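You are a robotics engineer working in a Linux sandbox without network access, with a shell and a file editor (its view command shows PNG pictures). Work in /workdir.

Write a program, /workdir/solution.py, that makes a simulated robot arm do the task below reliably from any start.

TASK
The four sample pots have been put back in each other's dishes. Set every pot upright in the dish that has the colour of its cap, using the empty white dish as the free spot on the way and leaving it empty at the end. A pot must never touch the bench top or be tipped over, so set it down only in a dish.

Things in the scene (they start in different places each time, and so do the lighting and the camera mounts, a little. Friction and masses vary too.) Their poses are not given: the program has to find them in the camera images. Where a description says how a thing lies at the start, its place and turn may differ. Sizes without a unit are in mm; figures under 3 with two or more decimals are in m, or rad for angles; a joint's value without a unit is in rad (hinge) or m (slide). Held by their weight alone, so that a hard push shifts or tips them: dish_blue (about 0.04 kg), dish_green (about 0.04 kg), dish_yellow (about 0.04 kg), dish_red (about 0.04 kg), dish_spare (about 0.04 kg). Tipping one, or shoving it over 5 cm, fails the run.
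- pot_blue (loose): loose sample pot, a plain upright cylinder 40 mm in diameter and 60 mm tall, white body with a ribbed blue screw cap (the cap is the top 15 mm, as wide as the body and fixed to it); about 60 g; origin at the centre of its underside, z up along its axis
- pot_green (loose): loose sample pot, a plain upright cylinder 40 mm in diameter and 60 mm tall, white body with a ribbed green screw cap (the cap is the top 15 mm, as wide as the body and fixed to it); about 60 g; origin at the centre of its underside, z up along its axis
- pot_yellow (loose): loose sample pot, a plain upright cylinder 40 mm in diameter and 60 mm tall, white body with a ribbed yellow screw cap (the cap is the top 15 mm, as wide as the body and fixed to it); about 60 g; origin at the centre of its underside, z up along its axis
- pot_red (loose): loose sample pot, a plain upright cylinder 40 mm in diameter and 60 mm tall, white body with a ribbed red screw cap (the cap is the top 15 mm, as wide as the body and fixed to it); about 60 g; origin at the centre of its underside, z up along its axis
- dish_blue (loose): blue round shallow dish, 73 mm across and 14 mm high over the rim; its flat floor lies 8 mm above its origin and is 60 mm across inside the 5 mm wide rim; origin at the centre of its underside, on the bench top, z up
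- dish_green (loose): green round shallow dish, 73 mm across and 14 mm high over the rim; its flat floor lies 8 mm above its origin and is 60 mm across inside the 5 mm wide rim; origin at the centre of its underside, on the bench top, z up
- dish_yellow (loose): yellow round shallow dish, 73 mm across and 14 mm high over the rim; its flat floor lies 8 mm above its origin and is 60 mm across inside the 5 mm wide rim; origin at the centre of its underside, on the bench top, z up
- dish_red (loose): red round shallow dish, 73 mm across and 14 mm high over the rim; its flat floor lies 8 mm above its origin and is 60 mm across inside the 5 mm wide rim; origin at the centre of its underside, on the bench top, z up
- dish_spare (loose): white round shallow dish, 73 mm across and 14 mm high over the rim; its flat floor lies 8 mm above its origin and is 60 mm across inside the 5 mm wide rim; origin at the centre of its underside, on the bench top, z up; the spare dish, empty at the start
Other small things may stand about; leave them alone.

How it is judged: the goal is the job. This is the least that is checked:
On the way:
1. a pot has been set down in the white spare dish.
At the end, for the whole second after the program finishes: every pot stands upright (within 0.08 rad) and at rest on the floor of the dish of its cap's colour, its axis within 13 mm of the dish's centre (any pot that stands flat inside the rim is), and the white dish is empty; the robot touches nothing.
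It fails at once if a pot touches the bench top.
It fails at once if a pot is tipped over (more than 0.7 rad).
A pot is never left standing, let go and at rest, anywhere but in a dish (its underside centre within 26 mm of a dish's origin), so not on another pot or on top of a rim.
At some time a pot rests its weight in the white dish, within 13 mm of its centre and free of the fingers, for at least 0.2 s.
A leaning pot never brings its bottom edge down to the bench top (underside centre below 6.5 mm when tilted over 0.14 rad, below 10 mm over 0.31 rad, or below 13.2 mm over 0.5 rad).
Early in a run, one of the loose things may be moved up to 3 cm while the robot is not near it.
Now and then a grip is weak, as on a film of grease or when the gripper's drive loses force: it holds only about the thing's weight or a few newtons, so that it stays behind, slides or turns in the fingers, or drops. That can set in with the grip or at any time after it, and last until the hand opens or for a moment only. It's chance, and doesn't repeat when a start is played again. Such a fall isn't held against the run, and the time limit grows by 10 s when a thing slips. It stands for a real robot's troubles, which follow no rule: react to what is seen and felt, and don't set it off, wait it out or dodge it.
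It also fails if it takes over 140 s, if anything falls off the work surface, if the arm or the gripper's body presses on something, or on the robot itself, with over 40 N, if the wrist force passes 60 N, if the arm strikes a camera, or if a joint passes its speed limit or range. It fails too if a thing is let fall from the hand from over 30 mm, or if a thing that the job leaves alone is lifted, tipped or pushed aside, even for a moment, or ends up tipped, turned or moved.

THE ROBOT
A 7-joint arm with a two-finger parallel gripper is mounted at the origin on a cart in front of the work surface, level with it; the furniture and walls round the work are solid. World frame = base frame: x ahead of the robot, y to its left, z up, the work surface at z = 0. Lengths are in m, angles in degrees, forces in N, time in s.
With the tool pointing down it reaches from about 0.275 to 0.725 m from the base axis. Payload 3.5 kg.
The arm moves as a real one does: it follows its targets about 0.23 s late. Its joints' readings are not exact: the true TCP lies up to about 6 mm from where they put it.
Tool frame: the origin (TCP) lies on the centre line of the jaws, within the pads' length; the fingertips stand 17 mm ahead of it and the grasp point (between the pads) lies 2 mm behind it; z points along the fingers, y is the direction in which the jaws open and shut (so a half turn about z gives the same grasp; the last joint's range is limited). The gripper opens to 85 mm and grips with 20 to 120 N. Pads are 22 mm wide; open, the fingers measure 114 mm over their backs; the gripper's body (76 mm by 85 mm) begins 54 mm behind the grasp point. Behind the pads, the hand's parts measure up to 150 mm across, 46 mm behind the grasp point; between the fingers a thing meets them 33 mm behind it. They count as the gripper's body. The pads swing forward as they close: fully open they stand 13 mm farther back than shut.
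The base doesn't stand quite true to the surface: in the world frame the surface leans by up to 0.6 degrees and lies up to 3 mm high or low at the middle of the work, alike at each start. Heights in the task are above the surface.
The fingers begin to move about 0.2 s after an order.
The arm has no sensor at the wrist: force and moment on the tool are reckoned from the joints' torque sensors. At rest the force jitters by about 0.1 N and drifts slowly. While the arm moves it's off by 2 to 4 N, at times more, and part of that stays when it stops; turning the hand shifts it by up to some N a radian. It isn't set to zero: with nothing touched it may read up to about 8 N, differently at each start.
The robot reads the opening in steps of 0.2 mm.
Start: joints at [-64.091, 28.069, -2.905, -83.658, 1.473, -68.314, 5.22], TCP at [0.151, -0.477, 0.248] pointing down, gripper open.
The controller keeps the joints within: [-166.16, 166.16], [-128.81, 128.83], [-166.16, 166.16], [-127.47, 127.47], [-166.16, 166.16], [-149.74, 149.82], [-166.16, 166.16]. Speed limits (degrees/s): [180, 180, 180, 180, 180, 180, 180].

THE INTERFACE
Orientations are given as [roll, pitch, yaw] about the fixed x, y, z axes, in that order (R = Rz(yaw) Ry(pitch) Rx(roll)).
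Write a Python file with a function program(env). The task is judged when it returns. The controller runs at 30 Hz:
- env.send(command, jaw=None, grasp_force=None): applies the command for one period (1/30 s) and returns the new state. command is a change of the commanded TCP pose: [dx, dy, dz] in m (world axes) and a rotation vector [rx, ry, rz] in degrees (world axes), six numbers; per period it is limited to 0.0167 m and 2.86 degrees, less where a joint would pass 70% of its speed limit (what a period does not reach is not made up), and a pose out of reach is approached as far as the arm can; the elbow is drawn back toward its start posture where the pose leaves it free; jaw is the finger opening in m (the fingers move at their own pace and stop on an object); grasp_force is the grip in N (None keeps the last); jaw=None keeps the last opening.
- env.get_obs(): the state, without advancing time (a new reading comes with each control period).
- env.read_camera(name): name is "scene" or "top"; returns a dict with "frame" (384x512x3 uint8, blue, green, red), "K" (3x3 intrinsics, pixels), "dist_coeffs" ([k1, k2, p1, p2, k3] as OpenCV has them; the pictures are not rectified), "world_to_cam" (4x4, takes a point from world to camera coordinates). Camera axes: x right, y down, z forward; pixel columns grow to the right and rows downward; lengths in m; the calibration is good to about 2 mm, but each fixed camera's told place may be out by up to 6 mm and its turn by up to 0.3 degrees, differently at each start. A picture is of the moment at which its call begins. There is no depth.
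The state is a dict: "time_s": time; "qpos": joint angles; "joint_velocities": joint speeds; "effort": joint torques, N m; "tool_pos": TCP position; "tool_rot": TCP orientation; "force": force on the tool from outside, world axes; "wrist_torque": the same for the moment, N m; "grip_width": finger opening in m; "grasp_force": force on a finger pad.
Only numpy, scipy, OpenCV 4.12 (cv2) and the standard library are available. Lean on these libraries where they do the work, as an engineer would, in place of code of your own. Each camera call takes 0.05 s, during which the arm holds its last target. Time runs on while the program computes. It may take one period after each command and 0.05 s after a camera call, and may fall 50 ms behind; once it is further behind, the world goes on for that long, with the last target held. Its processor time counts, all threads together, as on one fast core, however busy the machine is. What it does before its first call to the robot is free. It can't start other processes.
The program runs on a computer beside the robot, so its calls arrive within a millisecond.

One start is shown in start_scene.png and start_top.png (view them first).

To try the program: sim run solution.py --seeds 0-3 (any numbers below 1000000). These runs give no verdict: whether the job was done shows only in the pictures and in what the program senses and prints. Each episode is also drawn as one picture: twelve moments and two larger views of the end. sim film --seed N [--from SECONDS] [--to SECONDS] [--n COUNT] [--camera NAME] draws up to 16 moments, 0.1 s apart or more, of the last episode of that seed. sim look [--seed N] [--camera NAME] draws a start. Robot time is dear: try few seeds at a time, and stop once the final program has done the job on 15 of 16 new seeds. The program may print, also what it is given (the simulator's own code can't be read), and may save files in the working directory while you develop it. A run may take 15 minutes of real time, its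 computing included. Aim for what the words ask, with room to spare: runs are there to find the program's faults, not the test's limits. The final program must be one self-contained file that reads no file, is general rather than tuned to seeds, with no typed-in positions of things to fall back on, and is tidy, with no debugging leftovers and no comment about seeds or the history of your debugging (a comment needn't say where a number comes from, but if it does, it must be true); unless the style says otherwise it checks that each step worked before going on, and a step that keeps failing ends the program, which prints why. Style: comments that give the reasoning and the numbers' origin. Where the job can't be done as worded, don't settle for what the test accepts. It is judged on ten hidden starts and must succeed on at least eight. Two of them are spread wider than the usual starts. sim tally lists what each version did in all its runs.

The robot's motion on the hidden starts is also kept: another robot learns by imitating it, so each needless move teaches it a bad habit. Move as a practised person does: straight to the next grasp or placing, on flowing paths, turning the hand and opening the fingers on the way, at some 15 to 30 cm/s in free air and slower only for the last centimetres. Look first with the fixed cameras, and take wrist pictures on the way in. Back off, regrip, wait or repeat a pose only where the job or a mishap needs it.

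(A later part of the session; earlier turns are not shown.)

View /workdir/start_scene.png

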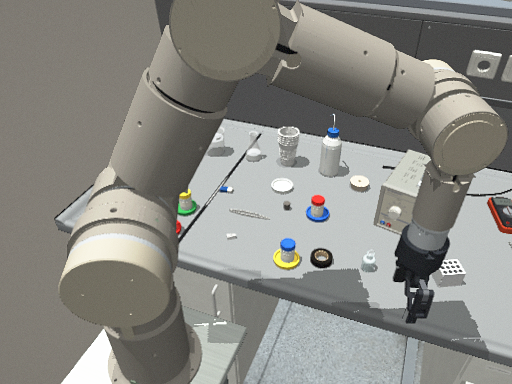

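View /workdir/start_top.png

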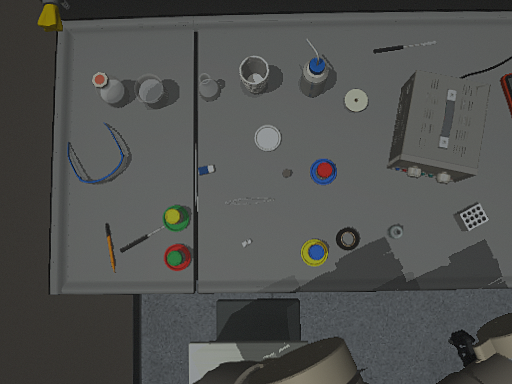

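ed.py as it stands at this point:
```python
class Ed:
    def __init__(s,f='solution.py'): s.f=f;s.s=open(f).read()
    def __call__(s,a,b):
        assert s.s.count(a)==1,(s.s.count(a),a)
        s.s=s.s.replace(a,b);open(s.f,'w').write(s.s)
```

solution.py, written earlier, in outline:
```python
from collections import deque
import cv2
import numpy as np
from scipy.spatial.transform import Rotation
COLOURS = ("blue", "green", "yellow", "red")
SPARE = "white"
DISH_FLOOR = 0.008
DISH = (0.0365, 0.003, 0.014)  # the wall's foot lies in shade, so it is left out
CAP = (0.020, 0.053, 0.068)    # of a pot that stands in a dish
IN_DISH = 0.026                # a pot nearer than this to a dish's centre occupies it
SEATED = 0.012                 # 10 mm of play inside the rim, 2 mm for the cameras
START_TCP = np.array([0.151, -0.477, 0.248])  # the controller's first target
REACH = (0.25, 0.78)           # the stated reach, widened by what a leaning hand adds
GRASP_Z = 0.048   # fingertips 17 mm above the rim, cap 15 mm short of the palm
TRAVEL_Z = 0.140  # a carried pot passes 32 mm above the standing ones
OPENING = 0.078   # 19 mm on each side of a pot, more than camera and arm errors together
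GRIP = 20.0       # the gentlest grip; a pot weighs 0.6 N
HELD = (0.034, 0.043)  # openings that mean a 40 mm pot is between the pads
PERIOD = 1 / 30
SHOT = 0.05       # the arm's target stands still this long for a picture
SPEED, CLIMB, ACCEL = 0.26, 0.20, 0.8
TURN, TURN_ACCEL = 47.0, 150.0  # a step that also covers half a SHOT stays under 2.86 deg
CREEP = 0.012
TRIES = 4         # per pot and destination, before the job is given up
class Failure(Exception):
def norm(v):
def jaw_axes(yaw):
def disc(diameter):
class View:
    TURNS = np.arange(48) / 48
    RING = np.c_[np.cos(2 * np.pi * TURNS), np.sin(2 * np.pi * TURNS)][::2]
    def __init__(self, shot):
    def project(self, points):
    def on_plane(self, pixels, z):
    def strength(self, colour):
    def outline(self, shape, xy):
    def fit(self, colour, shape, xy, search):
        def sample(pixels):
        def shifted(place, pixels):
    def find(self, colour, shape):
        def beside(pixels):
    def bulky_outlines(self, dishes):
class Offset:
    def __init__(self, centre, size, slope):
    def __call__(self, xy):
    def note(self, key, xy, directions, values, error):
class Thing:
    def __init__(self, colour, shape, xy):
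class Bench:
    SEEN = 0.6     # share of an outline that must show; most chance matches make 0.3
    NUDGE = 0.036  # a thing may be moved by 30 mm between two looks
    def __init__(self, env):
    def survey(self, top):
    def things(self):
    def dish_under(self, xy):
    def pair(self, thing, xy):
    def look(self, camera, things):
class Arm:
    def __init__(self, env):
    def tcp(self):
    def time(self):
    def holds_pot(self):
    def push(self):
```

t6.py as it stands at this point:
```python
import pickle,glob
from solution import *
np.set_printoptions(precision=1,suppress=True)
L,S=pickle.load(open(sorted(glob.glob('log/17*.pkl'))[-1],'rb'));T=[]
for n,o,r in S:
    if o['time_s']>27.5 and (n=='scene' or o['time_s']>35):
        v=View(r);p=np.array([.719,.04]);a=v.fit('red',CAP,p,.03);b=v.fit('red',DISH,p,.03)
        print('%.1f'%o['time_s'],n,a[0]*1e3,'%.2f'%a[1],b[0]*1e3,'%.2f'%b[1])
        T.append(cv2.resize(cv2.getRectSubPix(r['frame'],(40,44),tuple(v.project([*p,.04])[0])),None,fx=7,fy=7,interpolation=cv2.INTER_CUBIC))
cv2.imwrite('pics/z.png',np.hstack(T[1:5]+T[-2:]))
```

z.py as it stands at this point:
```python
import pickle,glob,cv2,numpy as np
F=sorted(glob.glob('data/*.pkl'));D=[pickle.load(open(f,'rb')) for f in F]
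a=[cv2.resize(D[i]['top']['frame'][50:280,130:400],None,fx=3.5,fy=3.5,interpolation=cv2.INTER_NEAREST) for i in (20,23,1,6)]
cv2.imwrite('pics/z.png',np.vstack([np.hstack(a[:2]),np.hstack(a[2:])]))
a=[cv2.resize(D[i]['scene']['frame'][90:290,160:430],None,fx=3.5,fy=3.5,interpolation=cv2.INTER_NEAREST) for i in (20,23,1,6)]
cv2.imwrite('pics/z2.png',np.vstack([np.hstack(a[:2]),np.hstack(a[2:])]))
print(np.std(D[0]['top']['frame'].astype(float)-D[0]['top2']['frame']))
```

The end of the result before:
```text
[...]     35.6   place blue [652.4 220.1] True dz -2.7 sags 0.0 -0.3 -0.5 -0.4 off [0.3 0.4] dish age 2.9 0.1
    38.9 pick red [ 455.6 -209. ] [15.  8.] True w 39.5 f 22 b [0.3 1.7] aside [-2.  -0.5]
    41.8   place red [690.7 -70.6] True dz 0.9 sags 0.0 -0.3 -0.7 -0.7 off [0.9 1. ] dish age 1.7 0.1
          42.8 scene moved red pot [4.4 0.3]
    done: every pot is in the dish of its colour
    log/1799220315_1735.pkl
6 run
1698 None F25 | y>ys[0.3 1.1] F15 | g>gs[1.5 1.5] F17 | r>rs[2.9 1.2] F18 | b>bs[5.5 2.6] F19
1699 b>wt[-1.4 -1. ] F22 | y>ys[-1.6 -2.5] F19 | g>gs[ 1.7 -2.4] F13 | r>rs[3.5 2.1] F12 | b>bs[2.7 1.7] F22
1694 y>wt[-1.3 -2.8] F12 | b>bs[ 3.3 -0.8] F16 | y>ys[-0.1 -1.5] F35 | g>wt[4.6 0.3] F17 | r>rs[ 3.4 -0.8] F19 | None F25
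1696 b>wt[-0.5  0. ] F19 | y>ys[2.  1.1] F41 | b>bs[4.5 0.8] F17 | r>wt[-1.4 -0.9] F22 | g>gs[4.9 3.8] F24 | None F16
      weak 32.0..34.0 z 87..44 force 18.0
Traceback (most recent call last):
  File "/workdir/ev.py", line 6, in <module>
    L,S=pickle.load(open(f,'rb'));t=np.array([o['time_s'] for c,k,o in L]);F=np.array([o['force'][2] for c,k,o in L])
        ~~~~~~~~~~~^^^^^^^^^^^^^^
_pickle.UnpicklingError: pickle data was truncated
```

```bash
cd /workdir; rm log/1799220315_1735.pkl; ls -la log; python3 - <<'E'
from ed import Ed
r=Ed('ev.py')
r("for f in sorted","R=[]\nfor f in sorted")
r("res='%s>%s%s%s'%(a[2][0],b[2][0],n[0],(a[0]-b[0])*1e3)","""res='%s>%s%s%s'%(a[2][0],b[2][0],n[0],(a[0]-b[0])*1e3);g=max(j for j in range(i) if L[j][2]['grasp_force']==0);R.append(np.r_[L[g][2]['tool_pos'][:2],p,L[i][2]['tool_rot'][2],n=='scene',(a[0]-b[0])*1e3,int(f[-8:-4]),abs(L[i][2]['tool_rot'][1])>4])""")
r.s+='''
R=np.array(R);np.save('R.npy',R)
j,n=jaw_axes(R[:,4]);en=(R[:,6:8]*n.T).sum(1);ej=(R[:,6:8]*j.T).sum(1)
rad=lambda P:P/np.linalg.norm(P,axis=1)[:,None]
d=((R[:,2:4]-R[:,:2])*n.T).sum(1)
for name,A in(('scale',np.c_[d,R[:,5]]),('scale+radial',np.c_[d,R[:,5],((rad(R[:,2:4])-rad(R[:,:2]))*n.T).sum(1)]),('scale+lean',np.c_[d,R[:,5],R[:,9]])):
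    x=np.linalg.lstsq(A,en,rcond=None)[0];print(name,x,'rms %.1f -> %.1f max %.1f'%(np.sqrt(np.mean(en**2)),(en-A@x).std(),abs(en-A@x).max()))
print('jaw dir rms %.1f max %.1f'%(np.sqrt(np.mean(ej**2)),abs(ej).max()),len(R))
for k in np.unique(R[:,8]):
    m=R[:,8]==k;print(int(k),'slope %.1f'%(d[m]@(en[m]-1.3*R[m,5])/(d[m]@d[m])),end='; ')
'''
open('ev.py','w').write(r.s)
E
python3 ev.py 9 | tail -8
```

```text
total 530808
drwxr-xr-x 2 agent agent     4096 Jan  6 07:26 .
drwxr-xr-x 5 agent agent     4096 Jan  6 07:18 ..
-rw-r--r-- 1 agent agent 63184796 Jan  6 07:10 1799219457_1449.pkl
-rw-r--r-- 1 agent agent 53066375 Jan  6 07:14 1799219679_1521.pkl
-rw-r--r-- 1 agent agent 53106256 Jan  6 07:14 1799219683_1522.pkl
-rw-r--r-- 1 agent agent 63258321 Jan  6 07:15 1799219734_1524.pkl
-rw-r--r-- 1 agent agent 53060145 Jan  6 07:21 1799220075_1698.pkl
-rw-r--r-- 1 agent agent 53062637 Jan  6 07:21 1799220081_1699.pkl
-rw-r--r-- 1 agent agent 63188534 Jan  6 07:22 1799220119_1694.pkl
-rw-r--r-- 1 agent agent 63178566 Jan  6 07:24 1799220252_1696.pkl
-rw-r--r-- 1 agent agent 53068867 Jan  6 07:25 1799220316_1727.pkl
-rw-r--r-- 1 agent agent 25340266 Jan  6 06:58 exp.pkl
1696 b>wt[-0.5  0. ] F19 | y>ys[2.  1.1] F41 | b>bs[4.5 0.8] F17 | r>wt[-1.4 -0.9] F22 | g>gs[4.9 3.8] F24 | None F16
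      weak 32.0..34.0 z 87..44 force 18.0
1727 y>wt[ 0.7 -0.6] F20 | g>gs[2.5 0.3] F34 | r>rs[ 3.6 -0.7] F12 | b>bs[ 0.8 -1.3] F34 | y>ys[0.8 0.5] F15
scale [3.1 2.3] rms 3.4 -> 2.7 max 8.8
scale+radial [ 11.5   1.8 -14.3] rms 3.4 -> 1.8 max 5.4
scale+lean [3.1 2.  0.7] rms 3.4 -> 2.7 max 8.6
jaw dir rms 1.1 max 2.9 45
1449 slope 5.3; 1521 slope 6.2; 1522 slope -3.7; 1524 slope -2.4; 1694 slope 7.1; 1696 slope -0.6; 1698 slope 9.6; 1699 slope 12.6; 1727 slope 1.4;
```

```bash
cd /workdir; cat > rg.py <<'E'
from solution import *
np.set_printoptions(precision=1,suppress=True,linewidth=200)
R=np.load('R.npy');j,n=jaw_axes(R[:,4]);n=n.T;en=(R[:,6:8]*n).sum(1);D=R[:,2:4]-R[:,:2]
rad=lambda P:P/np.linalg.norm(P,axis=1)[:,None]
dr=rad(R[:,2:4])-rad(R[:,:2]);s=R[:,5]
r2=lambda P:P*np.linalg.norm(P,axis=1)[:,None]
for name,A in(('lin',np.c_[n[:,:1]*D,n[:,1:]*D,s]),('sim',np.c_[(n*D).sum(1),n[:,0]*D[:,1]-n[:,1]*D[:,0],s]),('sim+rad',np.c_[(n*D).sum(1),n[:,0]*D[:,1]-n[:,1]*D[:,0],(n*dr).sum(1),n[:,0]*dr[:,1]-n[:,1]*dr[:,0],s]),('xonly',np.c_[n[:,:1]*D,s])):
    x=np.linalg.lstsq(A,en,rcond=None)[0];print(name,x,'rms %.1f max %.1f'%((en-A@x).std(),abs(en-A@x).max()))
print(np.c_[R[:,8],D*1e3,R[:,4],s,en,en-A@x])
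E
python3 rg.py
```

```text
lin [ 9.3 -4.8  6.4 -6.1  1.5] rms 1.6 max 4.8
sim [ 4.2 -7.3  1.7] rms 2.1 max 7.0
sim+rad [ 11.   -0.2 -11.5  -2.3   1.5] rms 1.6 max 4.2
xonly [11.2 -6.4  1.6] rms 1.7 max 4.9
[[1449.  -183.7   43.6    4.9    0.     0.1    2.4]
 [1449.   -37.9 -383.1   14.9    1.     1.8   -1.7]
 [1449.   223.3  338.3   15.     1.     3.1    1.2]
 [1449.  -288.2 -177.2   14.9    0.    -0.3    1.7]
 [1449.   255.7  -33.1   15.     1.     5.7    1.2]
 [1449.    36.   213.1   15.     1.     1.9    1.2]
 [1521.   115.9  509.8  -45.     0.     2.6    4. ]
 [1521.   132.1 -172.   -35.1    1.     3.2   -0.5]
 [1521.  -236.9  -61.9    5.     1.    -3.1   -2.4]
 [1521.   230.7 -185.1   14.9    1.     3.6   -1.6]
 [1521.  -241.7  -88.9   85.     1.    -1.    -2.4]
 [1522.   -48.1  133.4    4.9    0.    -0.4    0.9]
 [1522.   320.5 -398.1   20.     1.     6.7   -0.6]
 [1522.   -92.5 -413.    24.9    1.     5.1    2.1]
 [1522.   -87.1  328.9   24.9    1.    -3.7   -2.5]
 [1524.   206.9   85.3   14.9    0.     5.8    4.1]
 [1524.  -131.7  320.9   14.9    1.    -6.7   -4.9]
 [1524.   -76.5 -406.    15.     1.     4.     0.7]
 [1524.   -99.2  272.6   15.     0.    -2.8   -0. ]
 [1524.    67.7  264.2   59.9    1.     0.3   -0.8]
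 [1524.    32.4 -530.5   65.     1.     5.3    2.1]
 [1698.    -7.5 -107.5   20.     1.     0.7   -1.4]
 [1698.  -127.  -147.6   19.9    1.     1.9    0.8]
 [1698.   -27.9 -166.5   20.     1.     3.1    0.8]
 [1698.   271.7  -65.8   20.     1.     6.1    1.2]
 [1699.   -11.4  252.6   14.9    0.    -1.6    0.1]
 [1699.   -99.6  130.4  -30.1    1.    -0.1   -0. ]
 [1699.   -89.9 -333.3  -30.1    1.     2.7    0.2]
 [1699.   132.6 -183.    19.9    1.     4.    -0.1]
 [1699.    70.9  118.3   20.     1.     3.1    1.5]
 [1694.   173.4  343.7   -0.     0.    -1.3   -1.1]
 [1694.   102.8 -204.6   -0.1    1.     3.3   -0.8]
 [1694.  -272.1 -134.6    4.9    1.    -0.2    0.4]
 [1694.   223.2 -113.    15.     0.     4.5    1.4]
 [1694.   -17.2 -151.1   19.9    1.     2.9    0.6]
 [1696.   104.1  298.3   14.9    0.    -0.4    0.3]
 [1696.  -269.  -123.8   15.     1.     2.2    2.7]
 [1696.   171.1 -184.3   15.     1.     4.6   -0. ]
 [1696.   -87.1  374.9   14.9    0.    -1.6    1.7]
 [1696.   228.5 -441.6   30.     1.     6.1   -0.1]
 [1727.   107.9 -183.6  -10.     0.     0.8   -1.6]
 [1727.  -187.6 -351.7   15.     1.     2.5    0.8]
 [1727.   190.1  118.6   14.9    1.     3.3    0.4]
 [1727.  -234.2  161.3   14.9    1.     0.4    2.4]
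 [1727.   120.   252.    14.9    1.     0.9   -0.5]]
```

```bash
cd /workdir; cat > t10.py <<'E'
import pickle,glob,sys
from solution import *
np.set_printoptions(precision=0,suppress=True,linewidth=200)
for f in sorted(glob.glob('log/17*.pkl')):
    L,S=pickle.load(open(f,'rb'));p=View(S[0][2]).find('white',DISH)[0];s='';T=[]
    for n,o,r in S[2:]:
        if o['time_s']>8:break
        v=View(r);x,q=v.fit('white',DISH,p,.036)
        s+=' %.1f%s(%d)%s'%(o['time_s'],n[0],norm(o['tool_pos'][:2]-p)*100,'%d'%(norm(x-p)*1e3) if q>.6 else '-')
        if o['time_s']>3:T.append(cv2.putText(r['frame'].copy(),'%.1f'%o['time_s'],(5,30),0,1,(0,255,255),2))
    print(f[-8:-4],s)
    if '1698' in f: cv2.imwrite('pics/z.png',np.vstack([np.hstack(T[-9:][i:i+3]) for i in (0,3,6)]))
E
python3 t10.py
```

View /workdir/pics/z.png

```text
1449  1.4t(26)0 1.9s(17)1 2.2t(15)0 2.4s(15)1 2.6t(17)- 2.7s(18)3 3.0t(19)- 3.1s(19)3 3.5s(19)18 3.8t(19)- 4.2s(19)18 4.4t(15)- 4.6s(10)18 4.8t(6)- 5.0s(3)18 6.3t(2)- 6.4s(2)19 7.4t(4)- 8.0s(17)18
1521  0.9t(78)0 1.5s(67)22 1.7t(63)23 1.9s(59)22 2.1t(56)23 2.3s(54)21 2.5t(53)23 2.6s(53)21 3.0s(54)22 4.5t(35)23 5.0s(22)21 5.2t(16)- 5.4s(11)22 5.6t(6)- 5.8s(3)21 7.1t(2)- 7.2s(2)22
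1522  1.6t(39)0 2.1s(27)10 2.3t(22)22 2.5s(19)27 2.7t(17)21 2.9s(16)27 3.2t(16)- 3.2s(16)27 3.7s(16)27 3.9t(16)- 4.1s(16)27 4.4t(15)- 4.6s(11)35 4.8t(6)- 5.0s(4)34 6.2t(2)- 6.3s(3)36 7.2t(0)- 7.7s(13)36 7.9t(19)22
1524  1.8t(51)0 2.4s(37)17 2.6t(32)0 2.8s(27)- 3.0t(23)0 3.2s(20)- 3.4t(19)23 3.5s(19)- 3.9s(19)- 4.2t(19)23 4.7s(17)- 5.0t(12)23 5.2s(6)40 5.3t(2)- 5.5s(1)38 6.6t(3)- 6.6s(3)42 7.7t(7)-
1698  0.9t(67)0 1.6s(58)12 1.9t(55)0 2.1s(53)12 2.3t(52)0 2.5s(51)12 2.8t(50)0 2.8s(50)12 3.3s(50)16 4.7t(34)17 5.1s(22)- 5.3t(17)- 5.6s(11)- 5.7t(6)- 5.9s(3)- 7.4t(2)- 7.5s(2)-
1699  1.0t(54)0 1.6s(42)12 1.8t(37)0 2.0s(33)12 2.2t(30)0 2.4s(28)37 2.7t(27)24 2.8s(27)37 3.2s(27)37 3.5t(27)24 4.2s(22)33 4.4t(17)- 4.6s(11)32 4.8t(7)- 5.0s(4)- 6.2t(3)- 6.3s(3)- 7.4t(9)- 7.9s(22)33
1694  0.8t(66)0 1.4s(54)13 1.6t(49)0 1.8s(45)30 2.0t(41)22 2.2s(39)30 2.5t(38)22 2.5s(38)30 3.0s(38)30 3.9t(33)22 4.4s(19)30 4.6t(14)- 4.8s(9)30 5.0t(5)- 5.2s(2)19 6.6t(2)- 6.7s(2)- 7.3t(2)- 7.9s(8)30
1696  0.8t(62)0 1.5s(48)3 1.8t(42)0 2.0s(38)3 2.2t(34)0 2.3s(31)3 2.7t(29)0 2.7s(29)3 3.2s(29)27 3.4t(29)26 4.4s(18)27 4.6t(12)- 4.8s(7)27 5.0t(3)- 5.2s(1)27 6.4t(2)- 6.4s(2)26 6.7t(2)- 7.4s(2)- 7.6t(7)27 7.8s(13)-
1727  1.1t(33)0 1.6s(24)- 1.9t(21)29 2.1s(21)24 2.3t(21)29 2.4s(22)24 2.7t(22)29 2.8s(22)24 3.2s(22)24 3.5t(22)29 4.0s(20)24 4.2t(16)30 4.4s(10)24 4.6t(6)- 4.8s(3)24 6.0t(1)- 6.1s(1)25 7.6t(20)29
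```

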